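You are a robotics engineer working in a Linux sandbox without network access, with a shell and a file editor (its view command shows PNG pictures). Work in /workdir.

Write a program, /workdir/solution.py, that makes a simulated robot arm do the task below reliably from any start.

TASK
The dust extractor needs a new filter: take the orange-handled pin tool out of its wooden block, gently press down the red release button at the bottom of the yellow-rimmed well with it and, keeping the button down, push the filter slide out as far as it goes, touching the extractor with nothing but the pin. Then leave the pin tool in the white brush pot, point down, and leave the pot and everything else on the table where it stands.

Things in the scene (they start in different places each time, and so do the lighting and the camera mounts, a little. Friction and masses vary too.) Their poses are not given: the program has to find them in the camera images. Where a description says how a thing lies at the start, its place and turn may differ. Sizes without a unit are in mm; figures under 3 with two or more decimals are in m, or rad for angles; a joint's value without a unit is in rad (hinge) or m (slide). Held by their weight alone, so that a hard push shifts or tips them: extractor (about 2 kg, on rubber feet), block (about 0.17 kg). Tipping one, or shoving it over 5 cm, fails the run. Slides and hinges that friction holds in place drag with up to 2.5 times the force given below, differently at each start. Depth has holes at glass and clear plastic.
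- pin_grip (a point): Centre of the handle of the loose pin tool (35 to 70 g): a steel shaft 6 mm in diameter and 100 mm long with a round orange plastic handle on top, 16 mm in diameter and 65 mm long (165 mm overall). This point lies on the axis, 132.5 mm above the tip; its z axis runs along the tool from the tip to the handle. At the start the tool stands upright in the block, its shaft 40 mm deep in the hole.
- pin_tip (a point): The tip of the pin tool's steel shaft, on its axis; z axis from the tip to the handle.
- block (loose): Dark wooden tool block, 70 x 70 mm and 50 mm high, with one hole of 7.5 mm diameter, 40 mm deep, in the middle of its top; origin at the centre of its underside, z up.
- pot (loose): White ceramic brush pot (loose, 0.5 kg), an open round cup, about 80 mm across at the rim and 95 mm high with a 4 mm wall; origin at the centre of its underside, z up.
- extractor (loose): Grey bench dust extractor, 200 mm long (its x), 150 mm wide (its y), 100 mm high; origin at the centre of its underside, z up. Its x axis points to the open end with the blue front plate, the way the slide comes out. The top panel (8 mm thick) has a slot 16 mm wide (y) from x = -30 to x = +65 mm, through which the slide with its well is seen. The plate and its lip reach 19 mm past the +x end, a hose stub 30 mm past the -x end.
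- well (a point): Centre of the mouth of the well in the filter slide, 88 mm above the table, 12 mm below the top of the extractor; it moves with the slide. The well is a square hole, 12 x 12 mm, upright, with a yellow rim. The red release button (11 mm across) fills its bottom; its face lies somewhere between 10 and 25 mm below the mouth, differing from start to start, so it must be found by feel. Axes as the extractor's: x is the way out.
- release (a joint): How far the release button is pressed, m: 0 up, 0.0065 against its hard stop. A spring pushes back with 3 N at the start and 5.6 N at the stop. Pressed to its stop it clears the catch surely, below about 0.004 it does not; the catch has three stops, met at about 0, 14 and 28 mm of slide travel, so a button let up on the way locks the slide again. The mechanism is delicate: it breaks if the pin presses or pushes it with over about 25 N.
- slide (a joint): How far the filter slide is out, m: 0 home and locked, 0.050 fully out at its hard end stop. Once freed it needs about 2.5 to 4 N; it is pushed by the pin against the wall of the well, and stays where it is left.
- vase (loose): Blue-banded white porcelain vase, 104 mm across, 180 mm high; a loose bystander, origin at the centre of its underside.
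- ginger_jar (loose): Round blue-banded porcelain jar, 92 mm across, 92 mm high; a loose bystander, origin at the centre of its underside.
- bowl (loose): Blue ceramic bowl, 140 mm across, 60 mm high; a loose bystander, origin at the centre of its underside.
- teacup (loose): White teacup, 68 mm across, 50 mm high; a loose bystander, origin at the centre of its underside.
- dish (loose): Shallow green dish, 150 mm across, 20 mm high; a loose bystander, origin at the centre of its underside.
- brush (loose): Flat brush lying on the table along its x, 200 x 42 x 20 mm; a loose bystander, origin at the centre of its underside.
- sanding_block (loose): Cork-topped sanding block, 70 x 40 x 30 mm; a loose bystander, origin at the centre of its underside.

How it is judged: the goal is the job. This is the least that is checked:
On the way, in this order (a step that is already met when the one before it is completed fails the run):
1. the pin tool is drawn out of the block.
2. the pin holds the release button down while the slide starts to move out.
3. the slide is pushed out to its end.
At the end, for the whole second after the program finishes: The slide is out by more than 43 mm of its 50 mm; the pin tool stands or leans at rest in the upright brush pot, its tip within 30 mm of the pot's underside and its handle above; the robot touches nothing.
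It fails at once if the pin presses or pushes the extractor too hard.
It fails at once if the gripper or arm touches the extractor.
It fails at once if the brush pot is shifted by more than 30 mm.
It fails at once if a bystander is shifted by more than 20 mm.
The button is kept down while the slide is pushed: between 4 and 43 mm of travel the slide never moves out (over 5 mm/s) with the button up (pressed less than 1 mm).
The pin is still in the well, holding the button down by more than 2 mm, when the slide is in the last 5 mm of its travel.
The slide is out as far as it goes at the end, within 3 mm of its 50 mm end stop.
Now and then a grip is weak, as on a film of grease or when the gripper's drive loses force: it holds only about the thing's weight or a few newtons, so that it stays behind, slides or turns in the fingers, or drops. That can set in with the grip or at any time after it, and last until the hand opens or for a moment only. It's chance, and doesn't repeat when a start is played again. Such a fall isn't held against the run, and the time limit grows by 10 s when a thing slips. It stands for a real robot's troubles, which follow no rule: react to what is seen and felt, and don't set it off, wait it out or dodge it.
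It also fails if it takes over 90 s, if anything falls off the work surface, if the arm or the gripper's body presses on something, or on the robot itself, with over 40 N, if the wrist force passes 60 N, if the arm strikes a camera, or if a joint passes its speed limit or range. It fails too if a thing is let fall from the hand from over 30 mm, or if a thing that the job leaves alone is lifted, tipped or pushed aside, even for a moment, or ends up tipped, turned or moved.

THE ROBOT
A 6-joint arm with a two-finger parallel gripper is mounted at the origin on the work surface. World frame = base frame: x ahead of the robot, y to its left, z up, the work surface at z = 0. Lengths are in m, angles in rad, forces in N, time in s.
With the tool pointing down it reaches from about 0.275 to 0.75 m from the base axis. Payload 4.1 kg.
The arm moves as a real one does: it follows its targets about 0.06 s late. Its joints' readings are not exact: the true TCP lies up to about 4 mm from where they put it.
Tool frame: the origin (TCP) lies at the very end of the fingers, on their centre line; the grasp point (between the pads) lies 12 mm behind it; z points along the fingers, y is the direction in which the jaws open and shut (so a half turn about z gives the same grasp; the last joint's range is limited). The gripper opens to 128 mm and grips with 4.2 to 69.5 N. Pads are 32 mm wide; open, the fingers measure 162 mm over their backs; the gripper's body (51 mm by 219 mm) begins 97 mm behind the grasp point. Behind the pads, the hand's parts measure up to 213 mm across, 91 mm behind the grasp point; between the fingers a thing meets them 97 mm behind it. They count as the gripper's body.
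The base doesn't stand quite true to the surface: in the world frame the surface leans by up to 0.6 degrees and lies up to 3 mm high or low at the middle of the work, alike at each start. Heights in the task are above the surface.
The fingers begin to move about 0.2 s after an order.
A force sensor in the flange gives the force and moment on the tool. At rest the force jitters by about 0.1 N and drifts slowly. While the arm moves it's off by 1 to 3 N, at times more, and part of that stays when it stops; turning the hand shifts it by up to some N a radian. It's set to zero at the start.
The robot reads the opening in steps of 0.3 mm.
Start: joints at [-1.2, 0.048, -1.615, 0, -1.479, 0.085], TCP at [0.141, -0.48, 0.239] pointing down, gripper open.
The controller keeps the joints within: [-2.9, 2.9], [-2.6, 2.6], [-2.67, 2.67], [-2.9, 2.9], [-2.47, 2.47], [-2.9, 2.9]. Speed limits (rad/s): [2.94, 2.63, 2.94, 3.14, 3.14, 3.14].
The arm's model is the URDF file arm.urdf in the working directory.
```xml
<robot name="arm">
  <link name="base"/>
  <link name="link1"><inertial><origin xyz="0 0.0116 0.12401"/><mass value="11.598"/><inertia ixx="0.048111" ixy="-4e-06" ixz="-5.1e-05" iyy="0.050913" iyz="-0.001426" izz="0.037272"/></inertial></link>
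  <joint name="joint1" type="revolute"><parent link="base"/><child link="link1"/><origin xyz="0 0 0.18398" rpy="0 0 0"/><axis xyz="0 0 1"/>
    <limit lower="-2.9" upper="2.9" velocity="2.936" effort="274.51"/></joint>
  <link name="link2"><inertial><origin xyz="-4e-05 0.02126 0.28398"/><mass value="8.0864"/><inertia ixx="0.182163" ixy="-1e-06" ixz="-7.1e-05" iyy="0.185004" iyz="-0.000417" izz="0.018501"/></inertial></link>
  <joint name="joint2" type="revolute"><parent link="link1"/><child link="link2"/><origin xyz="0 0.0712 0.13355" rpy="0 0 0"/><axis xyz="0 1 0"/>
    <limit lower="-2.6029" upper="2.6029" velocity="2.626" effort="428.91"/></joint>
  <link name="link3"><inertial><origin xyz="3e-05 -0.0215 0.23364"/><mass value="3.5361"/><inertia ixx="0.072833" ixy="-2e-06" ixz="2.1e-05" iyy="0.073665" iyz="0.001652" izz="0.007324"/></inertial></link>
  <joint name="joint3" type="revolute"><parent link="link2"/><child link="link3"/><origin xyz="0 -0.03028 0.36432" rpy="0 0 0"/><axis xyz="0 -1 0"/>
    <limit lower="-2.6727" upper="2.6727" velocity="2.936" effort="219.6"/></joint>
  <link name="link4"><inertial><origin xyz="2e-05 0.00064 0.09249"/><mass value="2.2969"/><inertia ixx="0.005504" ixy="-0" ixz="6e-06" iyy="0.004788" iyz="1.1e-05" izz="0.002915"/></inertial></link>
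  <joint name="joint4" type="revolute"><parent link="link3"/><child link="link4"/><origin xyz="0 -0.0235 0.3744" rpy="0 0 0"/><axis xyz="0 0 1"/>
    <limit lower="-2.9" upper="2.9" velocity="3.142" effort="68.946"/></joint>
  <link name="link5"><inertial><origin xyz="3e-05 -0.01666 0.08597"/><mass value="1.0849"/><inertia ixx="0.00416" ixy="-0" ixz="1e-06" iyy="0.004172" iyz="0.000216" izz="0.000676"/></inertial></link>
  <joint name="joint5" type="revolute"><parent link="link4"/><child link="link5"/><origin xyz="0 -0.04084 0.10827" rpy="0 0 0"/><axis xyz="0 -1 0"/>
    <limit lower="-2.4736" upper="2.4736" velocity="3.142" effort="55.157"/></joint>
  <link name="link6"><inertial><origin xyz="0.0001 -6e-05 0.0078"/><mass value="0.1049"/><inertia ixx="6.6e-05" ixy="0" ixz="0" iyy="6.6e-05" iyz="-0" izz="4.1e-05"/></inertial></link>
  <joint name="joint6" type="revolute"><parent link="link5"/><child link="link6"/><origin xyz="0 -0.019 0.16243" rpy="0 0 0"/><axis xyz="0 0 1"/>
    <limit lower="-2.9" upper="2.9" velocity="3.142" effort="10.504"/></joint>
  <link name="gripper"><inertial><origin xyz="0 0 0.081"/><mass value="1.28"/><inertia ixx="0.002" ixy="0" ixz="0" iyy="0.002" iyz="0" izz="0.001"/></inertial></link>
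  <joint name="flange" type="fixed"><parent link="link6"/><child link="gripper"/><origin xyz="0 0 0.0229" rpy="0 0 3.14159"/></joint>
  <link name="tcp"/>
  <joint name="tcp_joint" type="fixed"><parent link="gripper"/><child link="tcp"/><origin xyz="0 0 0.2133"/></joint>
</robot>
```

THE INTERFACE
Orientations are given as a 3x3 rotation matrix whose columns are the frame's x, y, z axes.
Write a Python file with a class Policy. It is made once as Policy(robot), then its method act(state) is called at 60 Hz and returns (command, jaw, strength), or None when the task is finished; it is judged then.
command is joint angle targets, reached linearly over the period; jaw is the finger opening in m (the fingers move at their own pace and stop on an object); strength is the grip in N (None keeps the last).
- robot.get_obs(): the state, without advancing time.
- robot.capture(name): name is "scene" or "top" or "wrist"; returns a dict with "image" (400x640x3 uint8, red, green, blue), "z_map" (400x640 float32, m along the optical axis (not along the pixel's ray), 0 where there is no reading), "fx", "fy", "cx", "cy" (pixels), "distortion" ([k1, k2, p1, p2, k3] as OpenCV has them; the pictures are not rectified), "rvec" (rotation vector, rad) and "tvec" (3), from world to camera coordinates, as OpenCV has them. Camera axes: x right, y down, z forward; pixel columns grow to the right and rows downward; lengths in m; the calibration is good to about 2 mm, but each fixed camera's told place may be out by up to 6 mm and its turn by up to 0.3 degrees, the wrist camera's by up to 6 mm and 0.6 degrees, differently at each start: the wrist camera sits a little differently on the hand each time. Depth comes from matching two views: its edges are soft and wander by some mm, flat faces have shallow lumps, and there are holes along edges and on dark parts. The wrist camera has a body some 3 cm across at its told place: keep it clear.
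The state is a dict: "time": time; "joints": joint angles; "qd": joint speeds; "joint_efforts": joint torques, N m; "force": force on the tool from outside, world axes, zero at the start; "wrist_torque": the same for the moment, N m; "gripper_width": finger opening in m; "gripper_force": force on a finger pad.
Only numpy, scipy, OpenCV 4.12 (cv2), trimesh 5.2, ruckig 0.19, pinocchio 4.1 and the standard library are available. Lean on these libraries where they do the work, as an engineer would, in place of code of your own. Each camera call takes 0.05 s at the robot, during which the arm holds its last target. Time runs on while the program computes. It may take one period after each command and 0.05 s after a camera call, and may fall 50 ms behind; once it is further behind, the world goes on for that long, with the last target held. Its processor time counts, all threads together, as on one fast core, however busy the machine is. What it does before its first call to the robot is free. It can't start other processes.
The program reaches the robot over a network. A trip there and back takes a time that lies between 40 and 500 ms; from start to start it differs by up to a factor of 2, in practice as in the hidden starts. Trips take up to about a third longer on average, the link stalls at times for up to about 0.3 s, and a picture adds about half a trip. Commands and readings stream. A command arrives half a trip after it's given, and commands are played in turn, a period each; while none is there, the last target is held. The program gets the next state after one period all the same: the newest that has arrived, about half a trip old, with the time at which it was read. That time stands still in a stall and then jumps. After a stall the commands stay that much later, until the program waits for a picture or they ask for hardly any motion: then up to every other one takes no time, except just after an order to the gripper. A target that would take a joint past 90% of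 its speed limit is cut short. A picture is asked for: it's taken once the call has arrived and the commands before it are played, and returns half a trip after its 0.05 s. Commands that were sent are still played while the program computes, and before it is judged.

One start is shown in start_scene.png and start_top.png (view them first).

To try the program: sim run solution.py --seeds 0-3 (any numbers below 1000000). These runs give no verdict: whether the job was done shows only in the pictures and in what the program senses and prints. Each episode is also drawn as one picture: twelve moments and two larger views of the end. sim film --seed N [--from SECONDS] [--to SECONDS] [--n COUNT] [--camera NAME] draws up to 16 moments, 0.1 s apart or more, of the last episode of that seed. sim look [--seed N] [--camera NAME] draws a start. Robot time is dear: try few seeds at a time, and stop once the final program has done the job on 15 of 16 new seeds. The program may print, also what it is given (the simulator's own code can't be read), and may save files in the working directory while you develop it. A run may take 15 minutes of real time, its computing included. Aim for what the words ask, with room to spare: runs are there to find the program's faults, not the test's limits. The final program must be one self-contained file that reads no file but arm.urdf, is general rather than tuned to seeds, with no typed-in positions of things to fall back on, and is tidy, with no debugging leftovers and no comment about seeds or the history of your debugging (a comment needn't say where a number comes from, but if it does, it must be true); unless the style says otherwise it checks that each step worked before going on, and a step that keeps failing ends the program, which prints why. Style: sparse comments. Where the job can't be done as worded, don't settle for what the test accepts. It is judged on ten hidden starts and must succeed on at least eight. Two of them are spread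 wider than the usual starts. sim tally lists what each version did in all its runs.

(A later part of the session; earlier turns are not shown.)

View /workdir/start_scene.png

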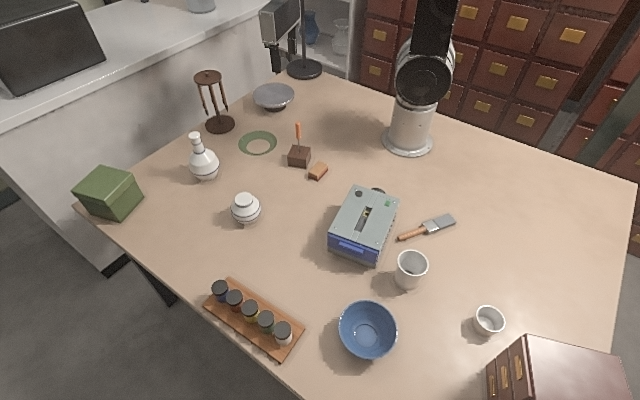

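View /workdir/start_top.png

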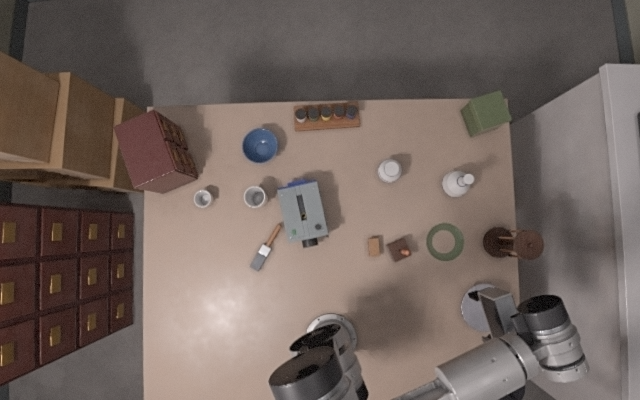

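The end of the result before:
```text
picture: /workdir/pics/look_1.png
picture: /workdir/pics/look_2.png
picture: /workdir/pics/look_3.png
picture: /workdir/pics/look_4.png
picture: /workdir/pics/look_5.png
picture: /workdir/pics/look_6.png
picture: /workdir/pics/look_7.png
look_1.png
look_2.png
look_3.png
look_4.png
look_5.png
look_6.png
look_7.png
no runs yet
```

```bash
cd /workdir; python -c "
import cv2,numpy as np
I=[cv2.imread(f'pics/look_{i}.png') for i in range(1,8)]
print([i.shape for i in I])
cv2.imwrite('m.png',np.vstack([np.hstack(I[0:2]),np.hstack(I[2:4]),np.hstack(I[4:6])]))"
```

View /workdir/m.png

View /workdir/pics/look_7.png

```text
[(400, 640, 3), (400, 640, 3), (400, 640, 3), (400, 640, 3), (400, 640, 3), (400, 640, 3), (400, 640, 3)]
```

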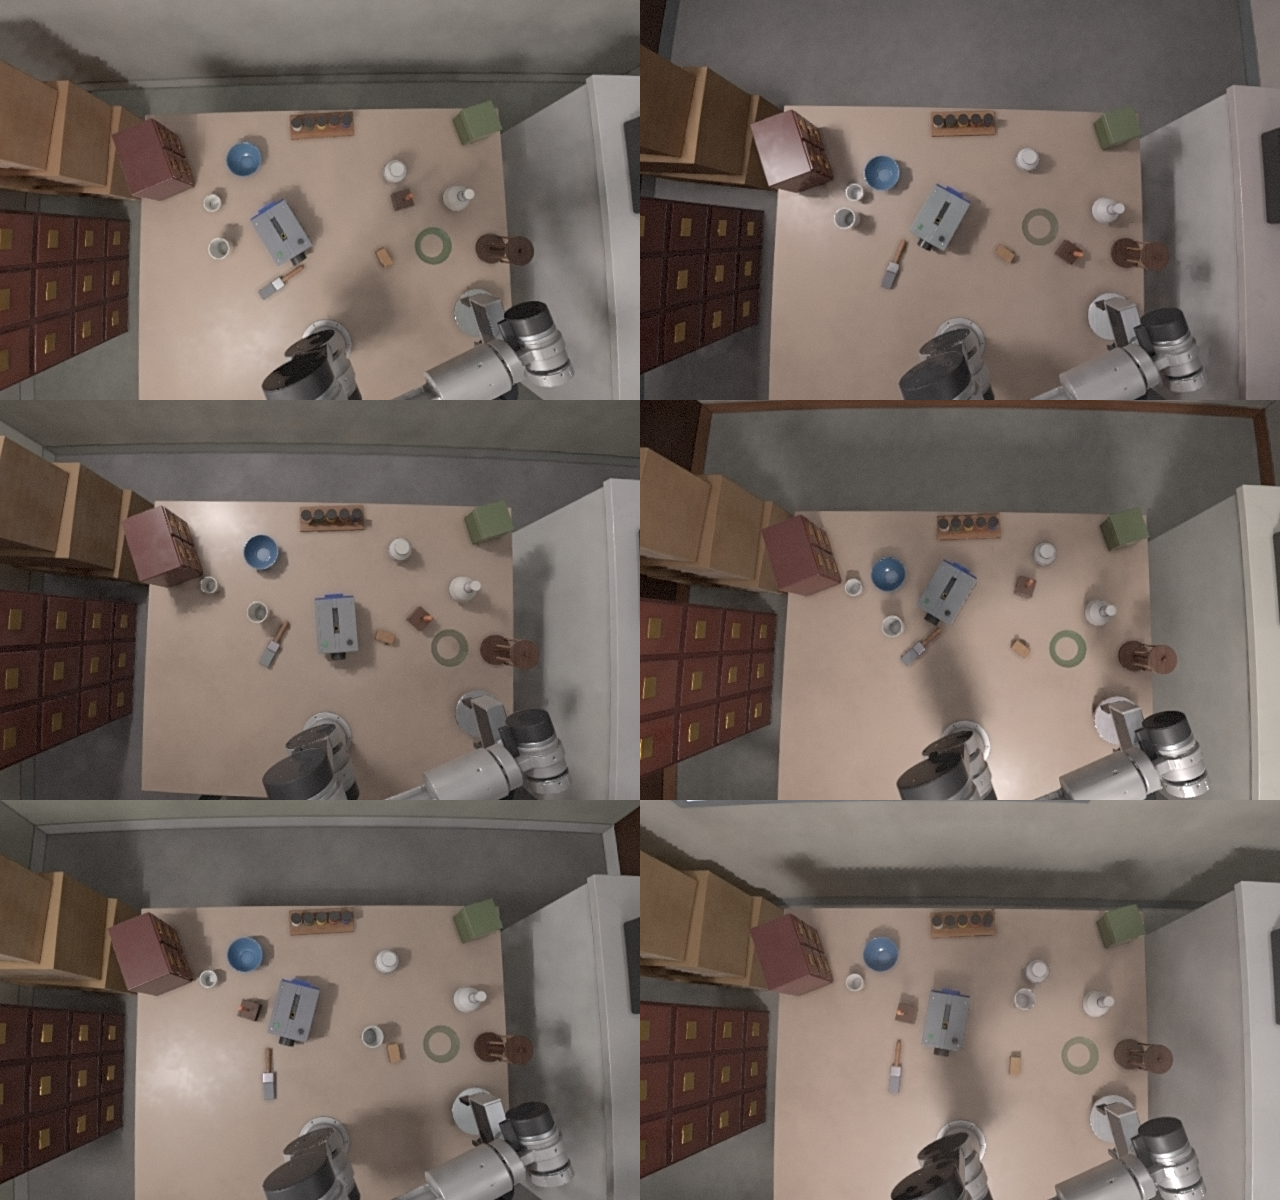

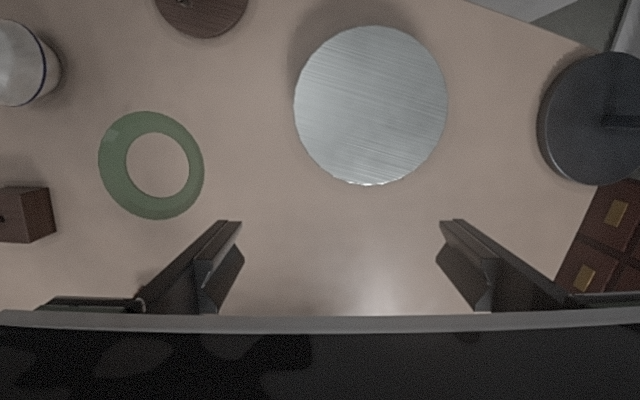

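```bash
cd /workdir; mkdir -p data; cat > probe.py <<'E'
import pickle,time,numpy as np
class Policy:
    def __init__(s,robot):
        s.r=robot; s.n=0; s.d={}
    def act(s,st):
        if s.n==0:
            print(st); s.q=st['joints']
            for c in ['top','scene','wrist']:
                s.d[c]=s.r.capture(c); print(c,s.r.get_obs()['time'])
            s.d['st']=st
            pickle.dump(s.d,open(f'data/p_{time.time_ns()}.pk','wb'))
        s.n+=1
        if s.n<6: print(st['time'],st['force'])
        if s.n>8: return None
        return s.q,0.128,None
E
sim run probe.py --seeds 0-3; ls data
```

```text
seed 0: ran (2.26 s)
  peaks (forces smoothed over 0.04 s; joint_speed as a share of its limit): {'wrist_N': 0.09, 'joint_speed': 0.0}
  printed:
    {'time': 0.0, 'joints': array([-1.20010533e+00,  4.81872310e-02, -1.61560360e+00,  8.25911584e-05,
           -1.47894567e+00,  8.48907495e-02]), 'qd': array([ 5.61886714e-04, -2.97272879e-04, -8.12157040e-04, -1.83101978e-04,
           -1.26576691e-03,  5.27232106e-05]), 'joint_efforts': array([ 1.33908800e-01, -3.65385563e+01,  3.03341387e+01, -1.44616896e+00,
            5.30927295e-02,  1.76437951e-02]), 'force': array([0., 0., 0.]), 'wrist_torque': array([-7.9998681e-05, -1.1256070e-03,  6.8089138e-04]), 'gripper_force': 0.0, 'gripper_width': 0.1284}
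    top 0.1917
    scene 0.425
    wrist 0.675
    0.0 [0. 0. 0.]
    0.6917 [-0.2114001  -0.07972912  0.09558   ]
    0.7083 [-0.12431054 -0.22342621 -0.05856617]
    0.725 [ 0.04653591 -0.14039212 -0.12581799]
    0.75 [0.18465485 0.03632482 0.35838895]
seed 1: ran (2.25 s)
  peaks (forces smoothed over 0.04 s; joint_speed as a share of its limit): {'wrist_N': 0.09, 'joint_speed': 0.0}
  printed:
    {'time': 0.0, 'joints': array([-1.20010101e+00,  4.81911837e-02, -1.61560961e+00,  7.82980209e-05,
           -1.47894445e+00,  8.49021577e-02]), 'qd': array([-0.00015269,  0.00020645, -0.00065975,  0.00020395,  0.00072266,
            0.00095435]), 'joint_efforts': array([  0.14347964, -36.59643112,  30.35598272,  -1.43961457,
             0.10186362,   0.04108974]), 'force': array([0., 0., 0.]), 'wrist_torque': array([0.01304643, 0.00869712, 0.00491604]), 'gripper_force': 0.0, 'gripper_width': 0.1284}
    top 0.175
    scene 0.4333
    wrist 0.675
    0.0 [0. 0. 0.]
    0.6917 [-0.05446667 -0.0235663   0.02432583]
    0.7083 [-0.07254304  0.04227886 -0.18867675]
    0.725 [-0.03822067 -0.08586167 -0.43549372]
    0.75 [-0.03629464  0.35979066 -0.19803621]
seed 2: ran (2.45 s)
  peaks (forces smoothed over 0.04 s; joint_speed as a share of its limit): {'wrist_N': 0.08, 'joint_speed': 0.0}
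  printed:
    {'time': 0.0, 'joints': array([-1.20009521e+00,  4.81913313e-02, -1.61560684e+00,  8.21889577e-05,
           -1.47894915e+00,  8.49056179e-02]), 'qd': array([-0.00028155, -0.00043871,  0.00087976,  0.00061979,  0.00022197,
           -0.00070709]), 'joint_efforts': array([ 1.34067351e-01, -3.66353352e+01,  3.03324140e+01, -1.44704880e+00,
            5.70974736e-02, -3.18022196e-02]), 'force': array([0., 0., 0.]), 'wrist_torque': array([-0.00020028,  0.00189536,  0.00142928]), 'gripper_force': 0.0, 'gripper_width': 0.1284}
    top 0.2167
    scene 0.5333
    wrist 0.8333
    0.0 [0. 0. 0.]
    0.85 [ 0.18266326 -0.21760485 -0.01166561]
    0.8667 [ 0.02977274 -0.241447   -0.01316266]
    0.8833 [ 0.149214   -0.07538597  0.00561584]
    0.9 [-0.16271807  0.28365782  0.25975819]
seed 3: ran (2.83 s)
  peaks (forces smoothed over 0.04 s; joint_speed as a share of its limit): {'wrist_N': 0.09, 'joint_speed': 0.0}
  printed:
    {'time': 0.0, 'joints': array([-1.20009939e+00,  4.81905552e-02, -1.61561114e+00,  8.16988137e-05,
           -1.47893865e+00,  8.48998851e-02]), 'qd': array([-0.00045172,  0.00054059,  0.00033573,  0.00082548, -0.00060829,
           -0.00046443]), 'joint_efforts': array([ 9.71277906e-02, -3.67006980e+01,  3.03224709e+01, -1.39753363e+00,
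            7.79243267e-02, -6.33947118e-03]), 'force': array([0., 0., 0.]), 'wrist_torque': array([-0.01027073,  0.00160868,  0.00782963]), 'gripper_force': 0.0, 'gripper_width': 0.1284}
    top 0.3
    scene 0.725
    wrist 1.15
    0.0 [0. 0. 0.]
    1.1667 [ 0.07766843  0.400624   -0.23222019]
    1.1833 [ 0.12044639 -0.21532901 -0.09325974]
    1.1917 [-0.09713106  0.2166783   0.09957359]
    1.2083 [-0.24140794 -0.15676401  0.2597342 ]
seed 0 drawn, picture: /workdir/pics/film_4_0.png
seed 1 drawn, picture: /workdir/pics/film_4_1.png
seed 2 drawn, picture: /workdir/pics/film_4_2.png
seed 3 drawn, picture: /workdir/pics/film_4_3.png
4 run
p_1799215529534630933.pk
p_1799215529799454883.pk
p_1799215530087992919.pk
p_1799215530365563038.pk
```

```bash
cd /workdir; cat > an.py <<'E'
import pickle,glob,numpy as np,cv2,pinocchio as pin
np.set_printoptions(precision=4,suppress=True,linewidth=150)
m=pin.buildModelFromUrdf('arm.urdf');d=m.createData();f=m.getFrameId('tcp')
def cloud(c):
    K=np.array([[c['fx'],0,c['cx']],[0,c['fy'],c['cy']],[0,0,1]])
    u,v=np.meshgrid(np.arange(640.),np.arange(400.))
    n=cv2.undistortPoints(np.stack([u,v],-1).reshape(-1,1,2),K,np.array(c['distortion'])).reshape(400,640,2)
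    P=np.dstack([n,np.ones((400,640))])*c['z_map'][...,None]
    R=cv2.Rodrigues(np.array(c['rvec']))[0]
    return (P-np.ravel(c['tvec']))@R
if __name__=='__main__':
  for i,fn in enumerate(sorted(glob.glob('data/p_*'))):
    D=pickle.load(open(fn,'rb'))
    pin.framesForwardKinematics(m,d,D['st']['joints']);T=d.oMf[f].homogeneous
    rows=[]
    for n in ['top','scene','wrist']:
        c=D[n];R=cv2.Rodrigues(np.array(c['rvec']))[0];C=-R.T@np.ravel(c['tvec'])
        print(n,c['fx'],c['fy'],c['cx'],c['cy'],c['distortion'],C,R[2])
        if n=='wrist':
            print(T[:3,:3].T@(C-T[:3,3]));print(T[:3,:3].T@R.T)
        W=cloud(c);h=cv2.applyColorMap(np.clip((W[...,2]+.02)/.22*255,0,255).astype('u1'),cv2.COLORMAP_TURBO);h[c['z_map']==0]=0
        rows.append(np.hstack([c['image'][...,::-1],h]))
    cv2.imwrite(f'a{i}.png',np.vstack(rows))
  print(T)
E
python an.py
```

View /workdir/a0.png

View /workdir/pics/film_4_0.png

```text
top 331.6983737997573 331.6983737997573 329.40681723437524 203.15937444129958 [-0.0541  0.      0.      0.      0.    ] [ 0.436  -0.0228  1.3336] [ 0.0864  0.0048 -0.9963]
scene 344.642016901414 344.642016901414 318.66285590706343 198.18471117556462 [0.0219 0.     0.     0.     0.    ] [1.0863 0.3279 0.8572] [-0.5524 -0.3348 -0.7634]
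wrist 312.0137935825551 312.0137935825551 322.90389342112707 196.39532129120872 [-0.0578  0.      0.      0.      0.    ] [ 0.1764 -0.5477  0.431 ] [-0.0705  0.237  -0.969 ]
[ 0.0755 -0.0149 -0.1931]
[[ 0.0008 -0.9692 -0.2461]
 [ 1.      0.0006  0.0008]
 [-0.0006 -0.2461  0.9692]]
top 331.6983737997573 331.6983737997573 329.40681723437524 203.15937444129958 [-0.0541  0.      0.      0.      0.    ] [ 0.4475 -0.0059  1.3389] [ 0.0824 -0.0194 -0.9964]
scene 344.642016901414 344.642016901414 318.66285590706343 198.18471117556462 [0.0219 0.     0.     0.     0.    ] [1.1029 0.3554 0.8814] [-0.5352 -0.3711 -0.7588]
wrist 312.0137935825551 312.0137935825551 322.90389342112707 196.39532129120872 [-0.0578  0.      0.      0.      0.    ] [ 0.1764 -0.5477  0.431 ] [-0.0705  0.237  -0.969 ]
[ 0.0755 -0.0149 -0.1931]
[[ 0.0008 -0.9692 -0.2461]
 [ 1.      0.0006  0.0008]
 [-0.0006 -0.2461  0.9692]]
top 331.6983737997573 331.6983737997573 329.40681723437524 203.15937444129958 [-0.0541  0.      0.      0.      0.    ] [ 0.4605 -0.0227  1.3397] [ 0.0535  0.0132 -0.9985]
scene 344.642016901414 344.642016901414 318.66285590706343 198.18471117556462 [0.0219 0.     0.     0.     0.    ] [1.1022 0.3399 0.8826] [-0.5376 -0.3578 -0.7635]
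wrist 312.0137935825551 312.0137935825551 322.90389342112707 196.39532129120872 [-0.0578  0.      0.      0.      0.    ] [ 0.1764 -0.5477  0.431 ] [-0.0705  0.237  -0.969 ]
[ 0.0755 -0.0149 -0.1931]
[[ 0.0007 -0.9692 -0.2461]
 [ 1.      0.0006  0.0008]
 [-0.0006 -0.2461  0.9692]]
top 331.6983737997573 331.6983737997573 329.40681723437524 203.15937444129958 [-0.0541  0.      0.      0.      0.    ] [ 0.4534 -0.0333  1.3124] [ 0.0773  0.0014 -0.997 ]
scene 344.642016901414 344.642016901414 318.66285590706343 198.18471117556462 [0.0219 0.     0.     0.     0.    ] [1.0837 0.3491 0.8957] [-0.5337 -0.353  -0.7685]
wrist 312.0137935825551 312.0137935825551 322.90389342112707 196.39532129120872 [-0.0578  0.      0.      0.      0.    ] [ 0.1764 -0.5477  0.431 ] [-0.0705  0.237  -0.969 ]
[ 0.0755 -0.0149 -0.1931]
[[ 0.0007 -0.9692 -0.2461]
 [ 1.      0.0006  0.0008]
 [-0.0006 -0.2461  0.9692]]
[[ 0.2819 -0.9594 -0.0003  0.1408]
 [-0.9594 -0.2819  0.0011 -0.4792]
 [-0.0011  0.     -1.      0.238 ]
 [ 0.      0.      0.      1.    ]]
```

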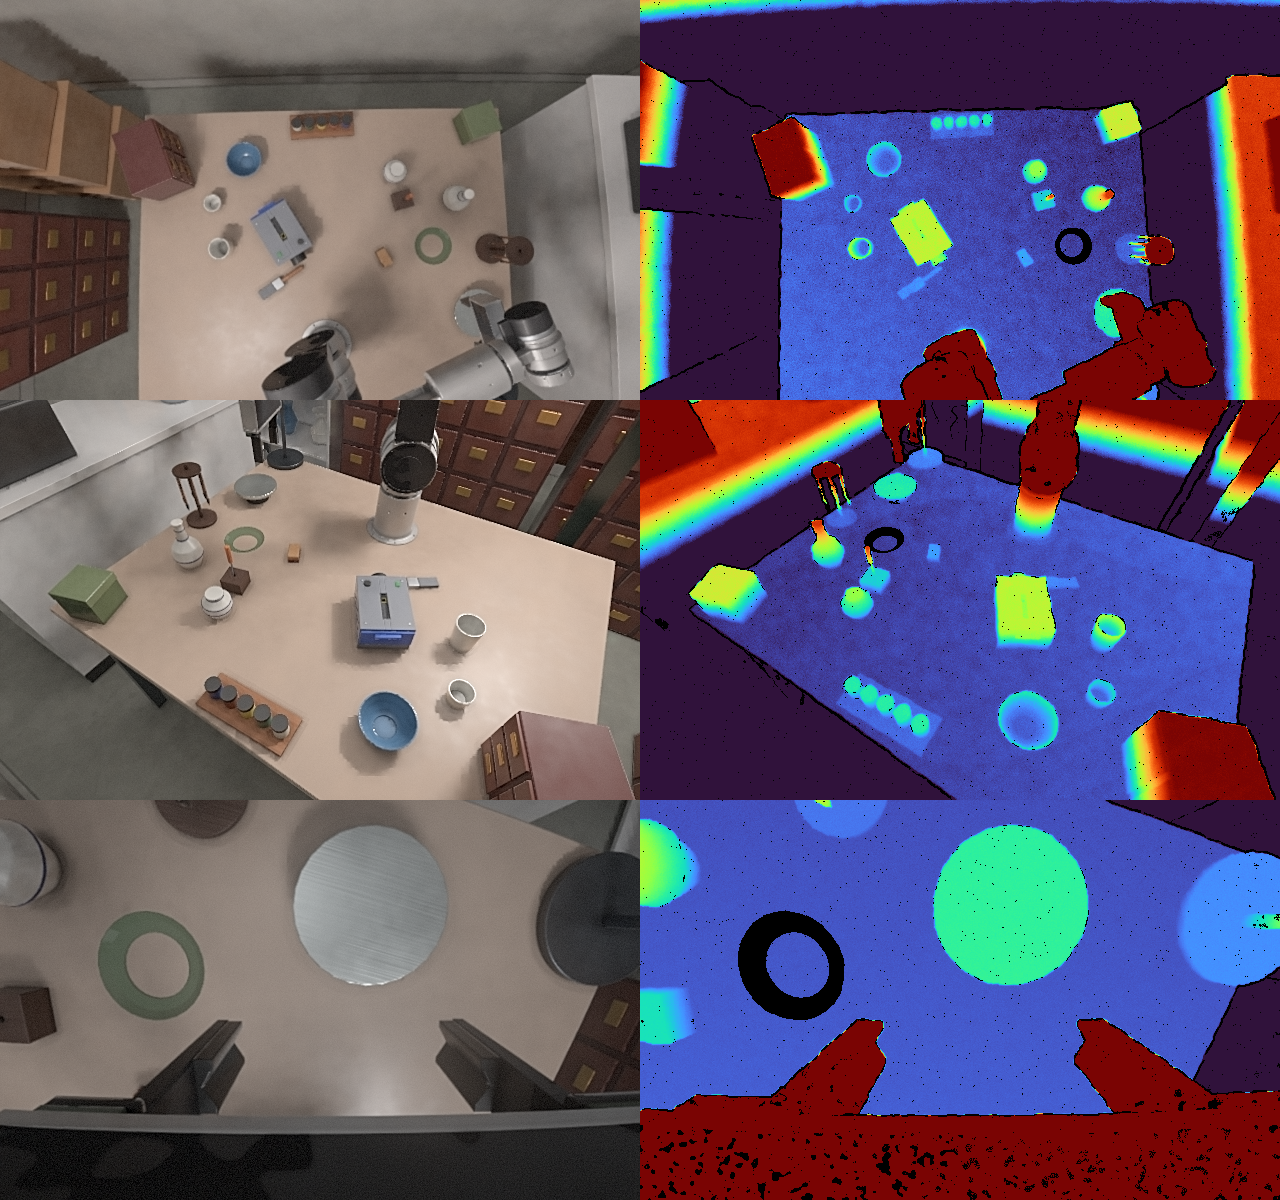

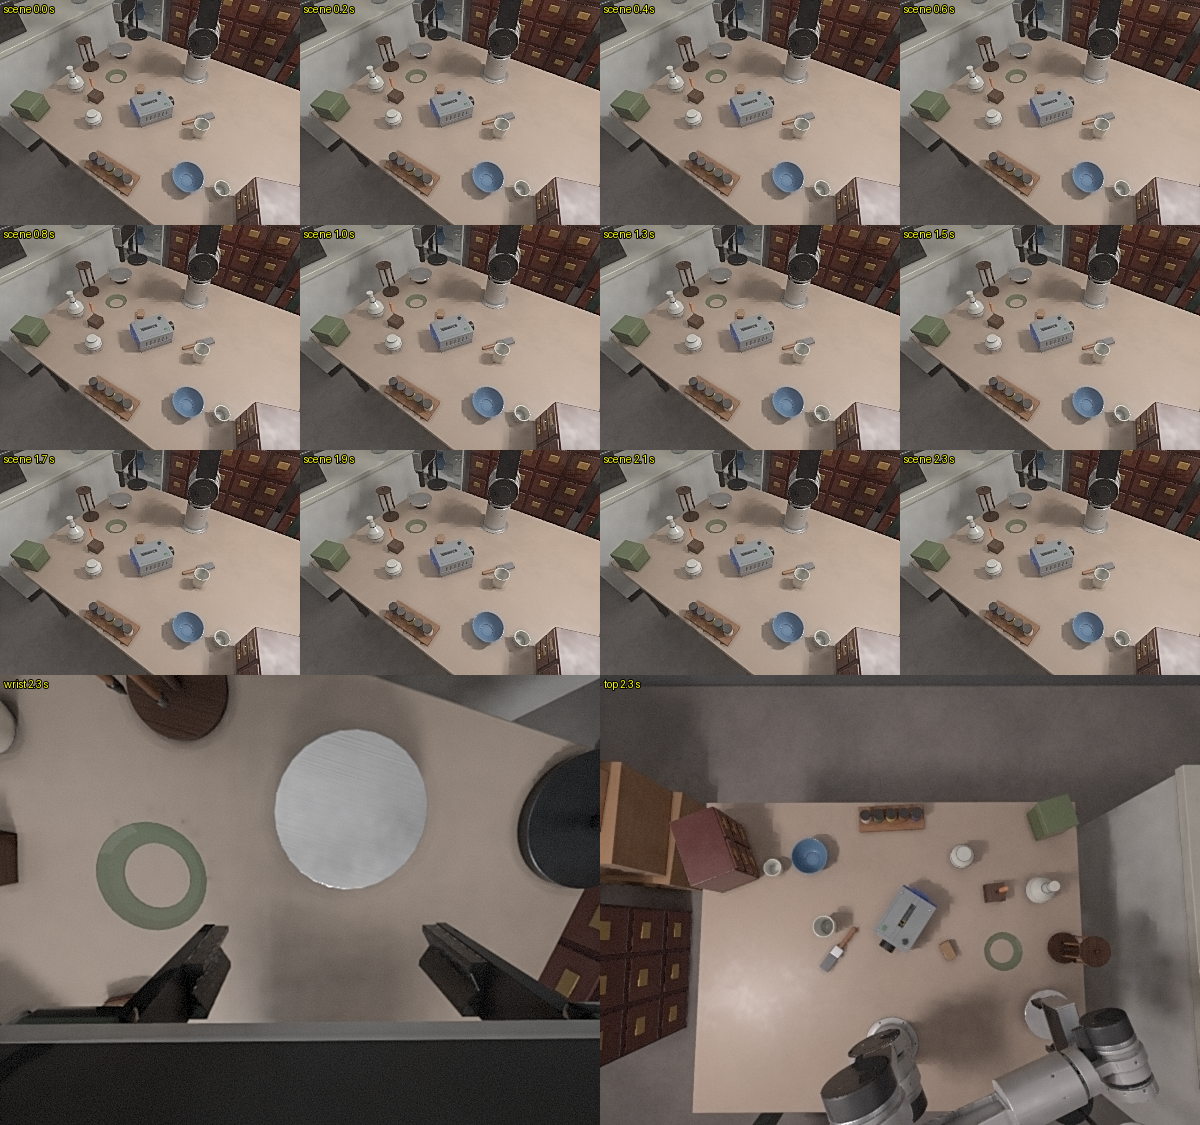

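```bash
cd /workdir; cat > an2.py <<'E'
from an import *
rows=[]
for i,fn in enumerate(sorted(glob.glob('data/p_*'))):
    D=pickle.load(open(fn,'rb'));row=[]
    for n in ['top','scene']:
        c=D[n];W=cloud(c);hsv=cv2.cvtColor(c['image'],cv2.COLOR_RGB2HSV)
        mk=((hsv[...,0]>3)&(hsv[...,0]<18)&(hsv[...,1]>120)&(hsv[...,2]>90)&(W[...,0]>.15)&(abs(W[...,1])<.6)).astype('u1')
        k,l,st,ce=cv2.connectedComponentsWithStats(mk)
        best=None
        for j in range(1,k):
            if st[j,4]>8:
                z=np.median(W[l==j],0);print(i,n,st[j,4],z,np.median(hsv[l==j],0),np.median(c['image'][l==j],0))
                if .06<z[2]<.19 and z[0]<.7: best=ce[j].astype(int)
        u,v=best
        h=cv2.applyColorMap(np.clip((W[...,2]+.02)/.22*255,0,255).astype('u1'),cv2.COLORMAP_TURBO);h[c['z_map']==0]=0
        for im in (c['image'][...,::-1],h): row.append(cv2.resize(im[v-30:v+30,u-30:u+30],None,fx=5,fy=5,interpolation=0))
    rows.append(np.hstack(row))
cv2.imwrite('m.png',np.vstack(rows))
rows=[]
for i,fn in enumerate(sorted(glob.glob('data/p_*'))):
    D=pickle.load(open(fn,'rb'));c=D['wrist']
    h=cv2.applyColorMap(np.clip((c['z_map']-.14)/.1*255,0,255).astype('u1'),cv2.COLORMAP_TURBO)
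    rows.append(np.hstack([cv2.resize(im[200:280,a:a+80],None,fx=4,fy=4,interpolation=0) for im in (c['image'][...,::-1],h) for a in (180,420)]))
cv2.imwrite('m2.png',np.vstack(rows))
E
python an2.py
```

View /workdir/m.png

View /workdir/m2.png

```text
0 top 78 [ 0.856  -0.0043  0.0069] [ 12. 126. 123.] [123.  87.  62.]
Traceback (most recent call last):
  File "/workdir/an2.py", line 14, in <module>
    u,v=best
    ^^^
TypeError: cannot unpack non-iterable NoneType object
```

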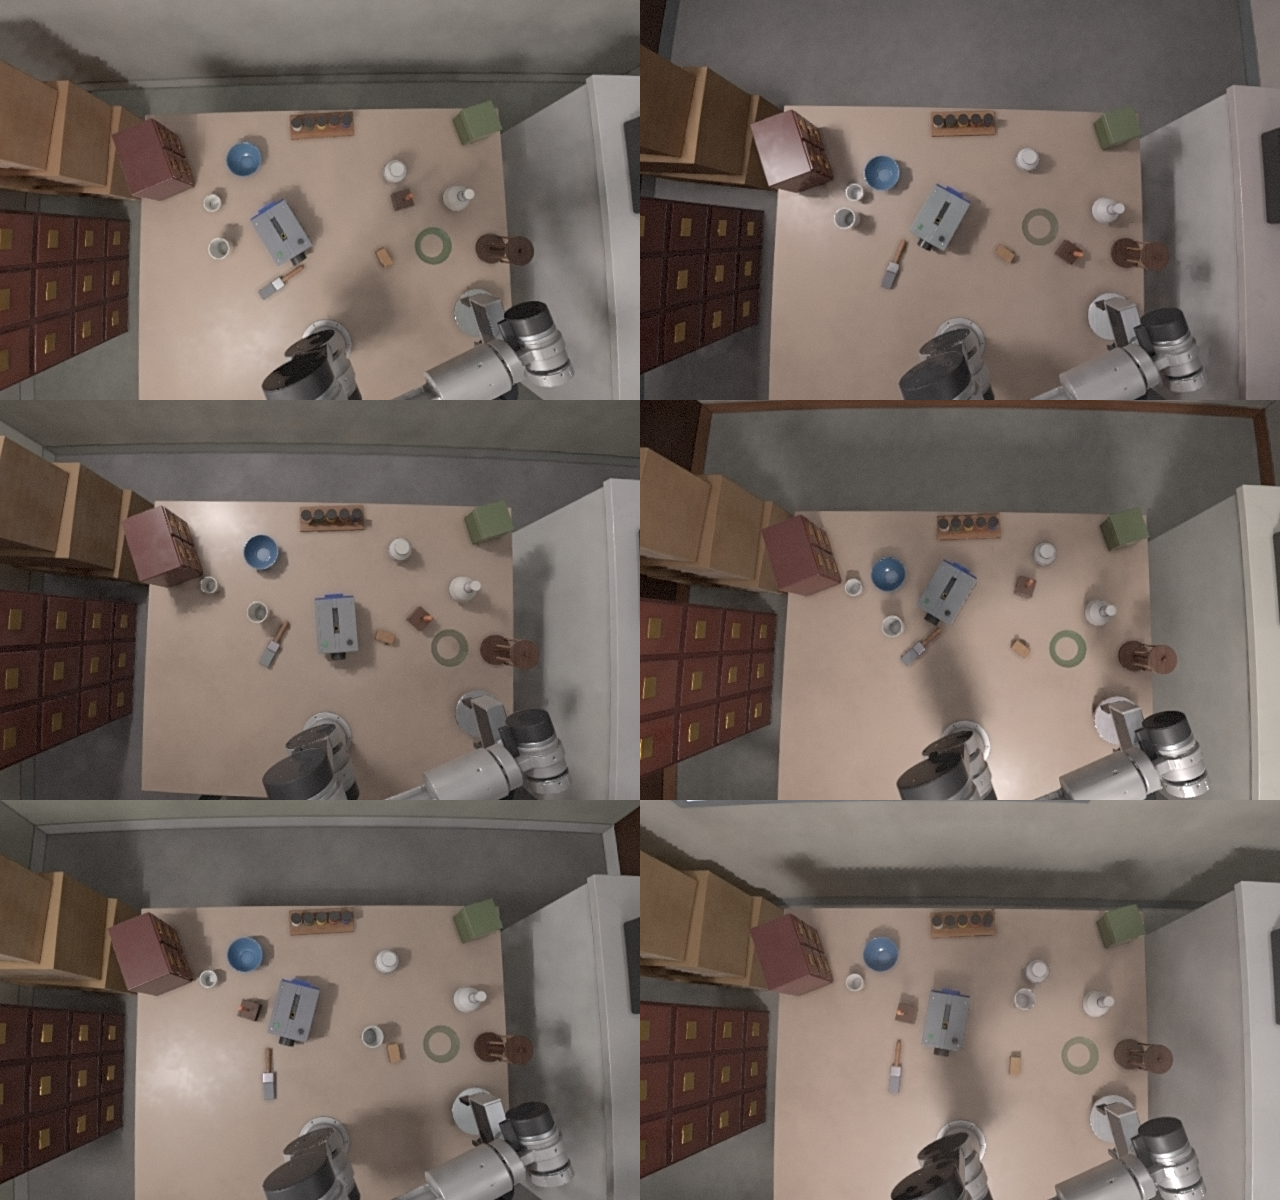

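```text
The path /workdir/m2.png does not exist. Please provide a valid path.
```

```bash
cd /workdir; sed -i 's/hsv\[...,1\]>120/hsv[...,1]>100/; s/st\[j,4\]>8/st[j,4]>4/' an2.py; python an2.py
```

View /workdir/m.png

View /workdir/m2.png

```text
0 top 469 [0.8463 0.0038 0.0068] [ 11. 111. 131.] [131.  94.  73.]
0 top 12 [ 0.436  -0.0228  1.3336] [  7.5 105.5  94. ] [94.  65.  55.5]
0 top 9 [0.7962 0.5913 0.1967] [  6. 104.  94.] [94. 63. 56.]
0 top 9 [ 0.436  -0.0228  1.3336] [ 10. 113. 101.] [101.  72.  57.]
0 top 12 [0.7198 0.5646 0.1947] [  5. 104.  94.] [94.  61.5 55.5]
0 top 13 [0.6924 0.5525 0.1969] [  5. 105.  94.] [94. 62. 55.]
0 top 20 [0.6717 0.5412 0.1785] [  9.  105.5  96. ] [96. 67. 56.]
0 top 12 [0.6898 0.5432 0.1111] [ 11.  105.5  94.5] [94.5 70.  55.5]
0 top 28 [ 0.5572 -0.3066  0.1318] [  9. 110. 118.] [118.   82.   66.5]
0 top 68 [ 0.3318 -0.2255  0.0272] [ 13. 105. 148.] [148. 114.  87.]
0 scene 60 [ 0.339  -0.2344  0.0245] [ 14.  106.5 172. ] [172.  132.5 100. ]
0 scene 75 [ 0.5669 -0.311   0.1386] [ 10. 136. 128.] [128.  85.  62.]
0 scene 46 [ 0.37   -0.2157  0.0173] [ 12. 123. 113.] [113.   82.   60.5]
0 scene 49 [ 0.8462 -0.1014  0.0045] [ 11. 105. 159.] [159. 117.  93.]
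0 scene 1753 [0.909  0.0176 0.0068] [ 11. 112. 123.] [123.  89.  69.]
0 scene 231 [0.6917 0.534  0.1661] [ 13. 116. 114.] [114.  82.  58.]
0 scene 9 [0.6721 0.5279 0.1813] [  8. 111.  92.] [92. 63. 52.]
0 scene 8 [0.654  0.5209 0.111 ] [  9.  103.5  92.5] [92.5 66.5 54.5]
0 scene 200 [0.6975 0.5379 0.1046] [ 12. 114. 104.] [104.   74.5  58. ]
0 scene 17 [0.913  0.1321 0.0024] [ 11. 107. 115.] [115.  85.  67.]
0 scene 102 [0.6921 0.5354 0.0391] [ 13. 118. 117.] [117.  85.  60.]
0 scene 31 [0.7289 0.5502 0.1868] [  8. 105.  94.] [94. 65. 55.]
0 scene 5 [0.7062 0.5435 0.055 ] [ 10. 121.  93.] [93. 65. 49.]
0 scene 5 [0.7161 0.5472 0.0555] [  9. 106.  93.] [93. 66. 54.]
0 scene 8 [0.7734 0.5683 0.1885] [  7.  104.5  92.5] [92.5 64.  54.5]
0 scene 7 [0.7819 0.5704 0.1906] [  8. 105.  92.] [92. 64. 54.]
1 top 6 [0.8207 0.585  0.1933] [ 10. 120.  97.] [97. 66. 52.]
1 top 447 [ 0.8561 -0.0089  0.013 ] [ 12. 110. 126.] [126.  92.  71.]
1 top 13 [0.8322 0.1011 0.0062] [ 11. 104. 107.] [107.  80.  64.]
1 top 10 [0.7008 0.5376 0.1763] [ 11. 112.  97.] [97.  71.5 55.5]
1 top 10 [0.7063 0.54   0.109 ] [ 12.  106.5  98.5] [98.5 73.5 57.5]
1 top 7 [0.3828 0.2287 0.0169] [ 11. 106. 103.] [103.  76.  60.]
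1 top 40 [ 0.3577 -0.1757  0.0318] [ 12. 102. 139.] [139.  106.5  83. ]
1 top 46 [ 0.3688 -0.4278  0.1108] [  9.  114.5 133. ] [133.   93.5  75. ]
1 scene 5 [1.1029 0.3554 0.8814] [ 16. 133.  97.] [97. 73. 45.]
1 scene 6 [1.1029 0.3554 0.8814] [ 12.  109.5 102.5] [102.5  76.   58. ]
1 scene 79 [ 0.3626 -0.4184  0.1289] [ 11. 123. 178.] [178. 126.  95.]
1 scene 136 [ 0.3806 -0.3907  0.0328] [ 10. 110.  98.] [98.  69.5 56. ]
1 scene 12 [ 0.3577 -0.1939  0.0215] [ 12. 123. 121.] [121.   85.5  62. ]
1 scene 107 [ 0.3617 -0.1549  0.0253] [ 13. 106. 170.] [170. 131.  99.]
1 scene 130 [0.3573 0.2463 0.0146] [ 13.  107.  164.5] [164.5 124.   95.5]
1 scene 322 [ 0.8379 -0.0084  0.0065] [ 13. 108. 161.] [161. 121.  92.]
1 scene 1527 [0.9076 0.029  0.0072] [ 13. 115. 162.] [162. 120.  88.]
1 scene 5 [0.6172 0.5624 0.1876] [  7. 105. 112.] [112.  77.  66.]
1 scene 9 [0.6548 0.5326 0.1974] [  5. 118. 113.] [113.  71.  62.]
1 scene 135 [0.7065 0.5473 0.1956] [  6. 111. 110.] [110.  68.  58.]
1 scene 101 [0.7003 0.5396 0.1768] [ 13. 123. 126.] [126.  93.  65.]
1 scene 72 [0.693  0.5381 0.1083] [ 13. 122. 113.] [113.  83.  60.]
1 scene 6 [0.7034 0.5519 0.1997] [  4. 108. 113.] [113.   71.5  65. ]
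1 scene 54 [0.697  0.5393 0.0424] [ 13.  116.  108.5] [108.5  80.   59. ]
1 scene 6 [0.7621 0.567  0.192 ] [  7.  112.5  95.5] [95.5 63.5 54. ]
1 scene 6 [0.772  0.571  0.1948] [  6.5 115.   95. ] [95.  62.5 53.5]
1 scene 11 [0.7867 0.5766 0.1703] [ 12. 111. 122.] [122.  90.  70.]
2 top 5 [0.8089 0.578  0.1878] [ 10. 112.  96.] [96. 68. 54.]
2 top 5 [ 0.8494 -0.0041  0.0141] [ 12. 106. 101.] [101.  75.  59.]
2 top 7 [ 0.8481 -0.0327  0.0109] [ 11. 107. 100.] [100.  73.  58.]
2 top 5 [ 0.8519 -0.0692  0.0117] [ 11. 109.  96.] [96. 70. 55.]
2 top 9 [ 0.8518 -0.1061  0.0127] [ 11. 108.  99.] [99. 72. 56.]
2 top 5 [0.8304 0.02   0.0076] [ 12. 104.  96.] [96. 72. 57.]
2 top 8 [0.6962 0.5344 0.186 ] [ 11.  110.5 102.5] [102.5  73.5  58.5]
2 top 6 [0.695  0.5341 0.0928] [ 12.  102.5  95.5] [95.5 72.  57.5]
2 top 49 [ 0.4788 -0.3596  0.1388] [  9. 110. 124.] [124.  86.  68.]
2 top 24 [ 0.4063 -0.2345  0.0315] [ 12. 103. 136.] [136. 103.  81.]
2 scene 90 [ 0.4866 -0.3495  0.1586] [ 11. 124. 189.] [189.  130.   94.5]
2 scene 5 [1.1022 0.3399 0.8826] [ 13. 107. 109.] [109.  86.  64.]
2 scene 352 [ 0.4979 -0.3383  0.0473] [ 10.  112.  109.5] [109.5  79.   62. ]
2 scene 57 [ 0.4082 -0.2188  0.0299] [ 13. 103. 173.] [173. 134. 103.]
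2 scene 81 [ 0.4277 -0.2035  0.0208] [ 10. 116. 134.] [134.  93.  71.]
2 scene 95 [0.4285 0.1899 0.0157] [ 13. 105. 133.] [133. 101.  77.]
2 scene 32 [ 0.8498 -0.101   0.014 ] [ 13.  105.5 142.5] [142.5 107.5  83. ]
2 scene 48 [ 0.846  -0.0479  0.0112] [ 13. 105. 142.] [142.  108.   83.5]
2 scene 1275 [0.9134 0.0074 0.0132] [ 13. 109. 161.] [161. 121.  91.]
2 scene 54 [0.8425 0.0064 0.0142] [ 13.  107.  147.5] [147.5 112.   85.5]
2 scene 142 [0.8398 0.1063 0.0124] [ 13.  106.  158.5] [158.5 120.   92. ]
2 scene 482 [0.7    0.539  0.1933] [  8. 113. 109.] [109.   72.5  59. ]
2 scene 100 [0.6254 0.5748 0.2018] [  5. 103. 127.] [127.  84.  76.]
2 scene 7 [0.641  0.5448 0.2018] [  4. 102. 131.] [131.  85.  78.]
2 scene 5 [0.6524 0.5409 0.2036] [  4. 101. 134.] [134.  88.  81.]
2 scene 106 [0.6592 0.5596 0.2029] [  4. 102. 134.] [134.   87.5  80.5]
2 scene 27 [0.6402 0.5876 0.2033] [  4. 102. 133.] [133.  87.  80.]
2 scene 5 [0.639  0.5793 0.2039] [  4. 103. 131.] [131.  85.  78.]
2 scene 5 [0.6476 0.5811 0.2036] [  4. 101. 137.] [137.  90.  83.]
2 scene 7 [0.6411 0.5961 0.2023] [  4. 102. 133.] [133.  87.  80.]
2 scene 251 [0.6914 0.5345 0.1025] [ 10. 108.  99.] [99. 70. 57.]
2 scene 6 [0.6575 0.5812 0.2034] [  4. 102. 133.] [133.   86.5  79.5]
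2 scene 25 [0.6753 0.57   0.2036] [  4. 102. 134.] [134.  87.  80.]
2 scene 13 [0.6869 0.5572 0.2024] [  4. 101. 134.] [134.  88.  81.]
2 scene 46 [0.6627 0.5877 0.2022] [  4. 102. 132.] [132.  86.  79.]
2 scene 146 [0.683  0.531  0.0453] [ 10. 114.  97.] [97. 68. 55.]
2 scene 41 [0.6801 0.5895 0.2014] [  4. 102. 133.] [133.  87.  80.]
2 scene 8 [0.6935 0.5817 0.2017] [  4.  101.5 133. ] [133.  87.  80.]
2 scene 206 [0.7257 0.5836 0.2022] [  4. 102. 137.] [137.  89.  82.]
2 scene 35 [0.7311 0.551  0.0553] [  8. 108.  93.] [93. 65. 54.]
2 scene 8 [0.7427 0.5637 0.2007] [  4.  111.  105.5] [105.5  66.   59.5]
2 scene 61 [0.7788 0.5705 0.1922] [  8. 109. 101.] [101.  70.  57.]
2 scene 52 [0.7793 0.5759 0.1995] [  5.  116.  116.5] [116.5  73.5  63. ]
2 scene 34 [0.7668 0.5663 0.0948] [  9. 103.  97.] [97. 70. 58.]
2 scene 19 [0.7863 0.5725 0.1704] [ 12. 111.  97.] [97. 71. 56.]
2 scene 6 [0.7678 0.5668 0.0548] [  8.  115.5  92.5] [92.5 61.5 50.5]
3 top 546 [0.8521 0.0039 0.0145] [ 11. 110. 125.] [125.   89.5  70. ]
3 top 12 [ 0.4534 -0.0333  1.3124] [  6. 108.  96.] [96. 63. 56.]
3 top 14 [0.8148 0.5784 0.1777] [ 12.  106.5  95. ] [95.  69.5 55.5]
3 top 9 [ 0.4534 -0.0333  1.3124] [  8. 106.  98.] [98. 68. 57.]
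3 top 5 [ 0.4534 -0.0333  1.3124] [  6. 107. 102.] [102.  68.  59.]
3 top 6 [ 0.4534 -0.0333  1.3124] [  7.5 110.   96. ] [96.  64.  55.5]
3 top 14 [0.7019 0.5425 0.1996] [  6.  104.5  93.5] [93.5 62.5 55. ]
3 top 5 [0.7087 0.5357 0.1829] [ 12. 111.  92.] [92. 68. 52.]
3 top 56 [ 0.5763 -0.3952  0.1353] [ 10.  113.5 132. ] [132.   93.5  75. ]
3 top 46 [0.4039 0.1688 0.0224] [ 11. 104. 120.] [120.   88.   70.5]
3 scene 65 [ 0.5726 -0.3971  0.1512] [ 11. 120. 154.] [154. 108.  80.]
3 scene 16 [ 0.375  -0.1992  0.0247] [ 11. 109. 100.] [100.   73.   56.5]
3 scene 10 [0.4252 0.1612 0.0169] [ 12.  104.  111.5] [111.5  84.5  65.5]
3 scene 5 [ 0.8369 -0.1087  0.0094] [ 12. 102. 145.] [145. 110.  87.]
3 scene 20 [ 0.8355 -0.0531  0.01  ] [ 12. 103. 144.] [144.  108.   85.5]
3 scene 714 [0.9082 0.015  0.0122] [ 12. 109. 107.] [107.  79.  61.]
3 scene 55 [0.8354 0.0019 0.0132] [ 12. 105. 145.] [145. 109.  85.]
3 scene 45 [0.8311 0.0541 0.0132] [ 12. 103. 148.] [148. 113.  89.]
3 scene 17 [0.8932 0.0051 0.0287] [ 17. 114.  96.] [96. 76. 54.]
3 scene 80 [0.8346 0.113  0.0139] [ 12. 105. 152.] [152. 115.  90.]
3 scene 8 [0.9191 0.1035 0.0089] [ 12.  112.   96.5] [96.5 71.5 54.5]
3 scene 6 [0.6839 0.5303 0.1869] [ 17. 107. 131.] [131.  106.5  76. ]
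3 scene 5 [0.9018 0.1302 0.008 ] [ 12. 104. 114.] [114.  86.  67.]
3 scene 9 [0.6989 0.5364 0.1863] [ 17. 111. 118.] [118.  95.  67.]
3 scene 30 [0.697  0.5368 0.1174] [ 16.  107.  122.5] [122.5  98.   71. ]
3 scene 24 [0.6882 0.537  0.0449] [ 15.  107.5 101. ] [101.  79.  59.]
```

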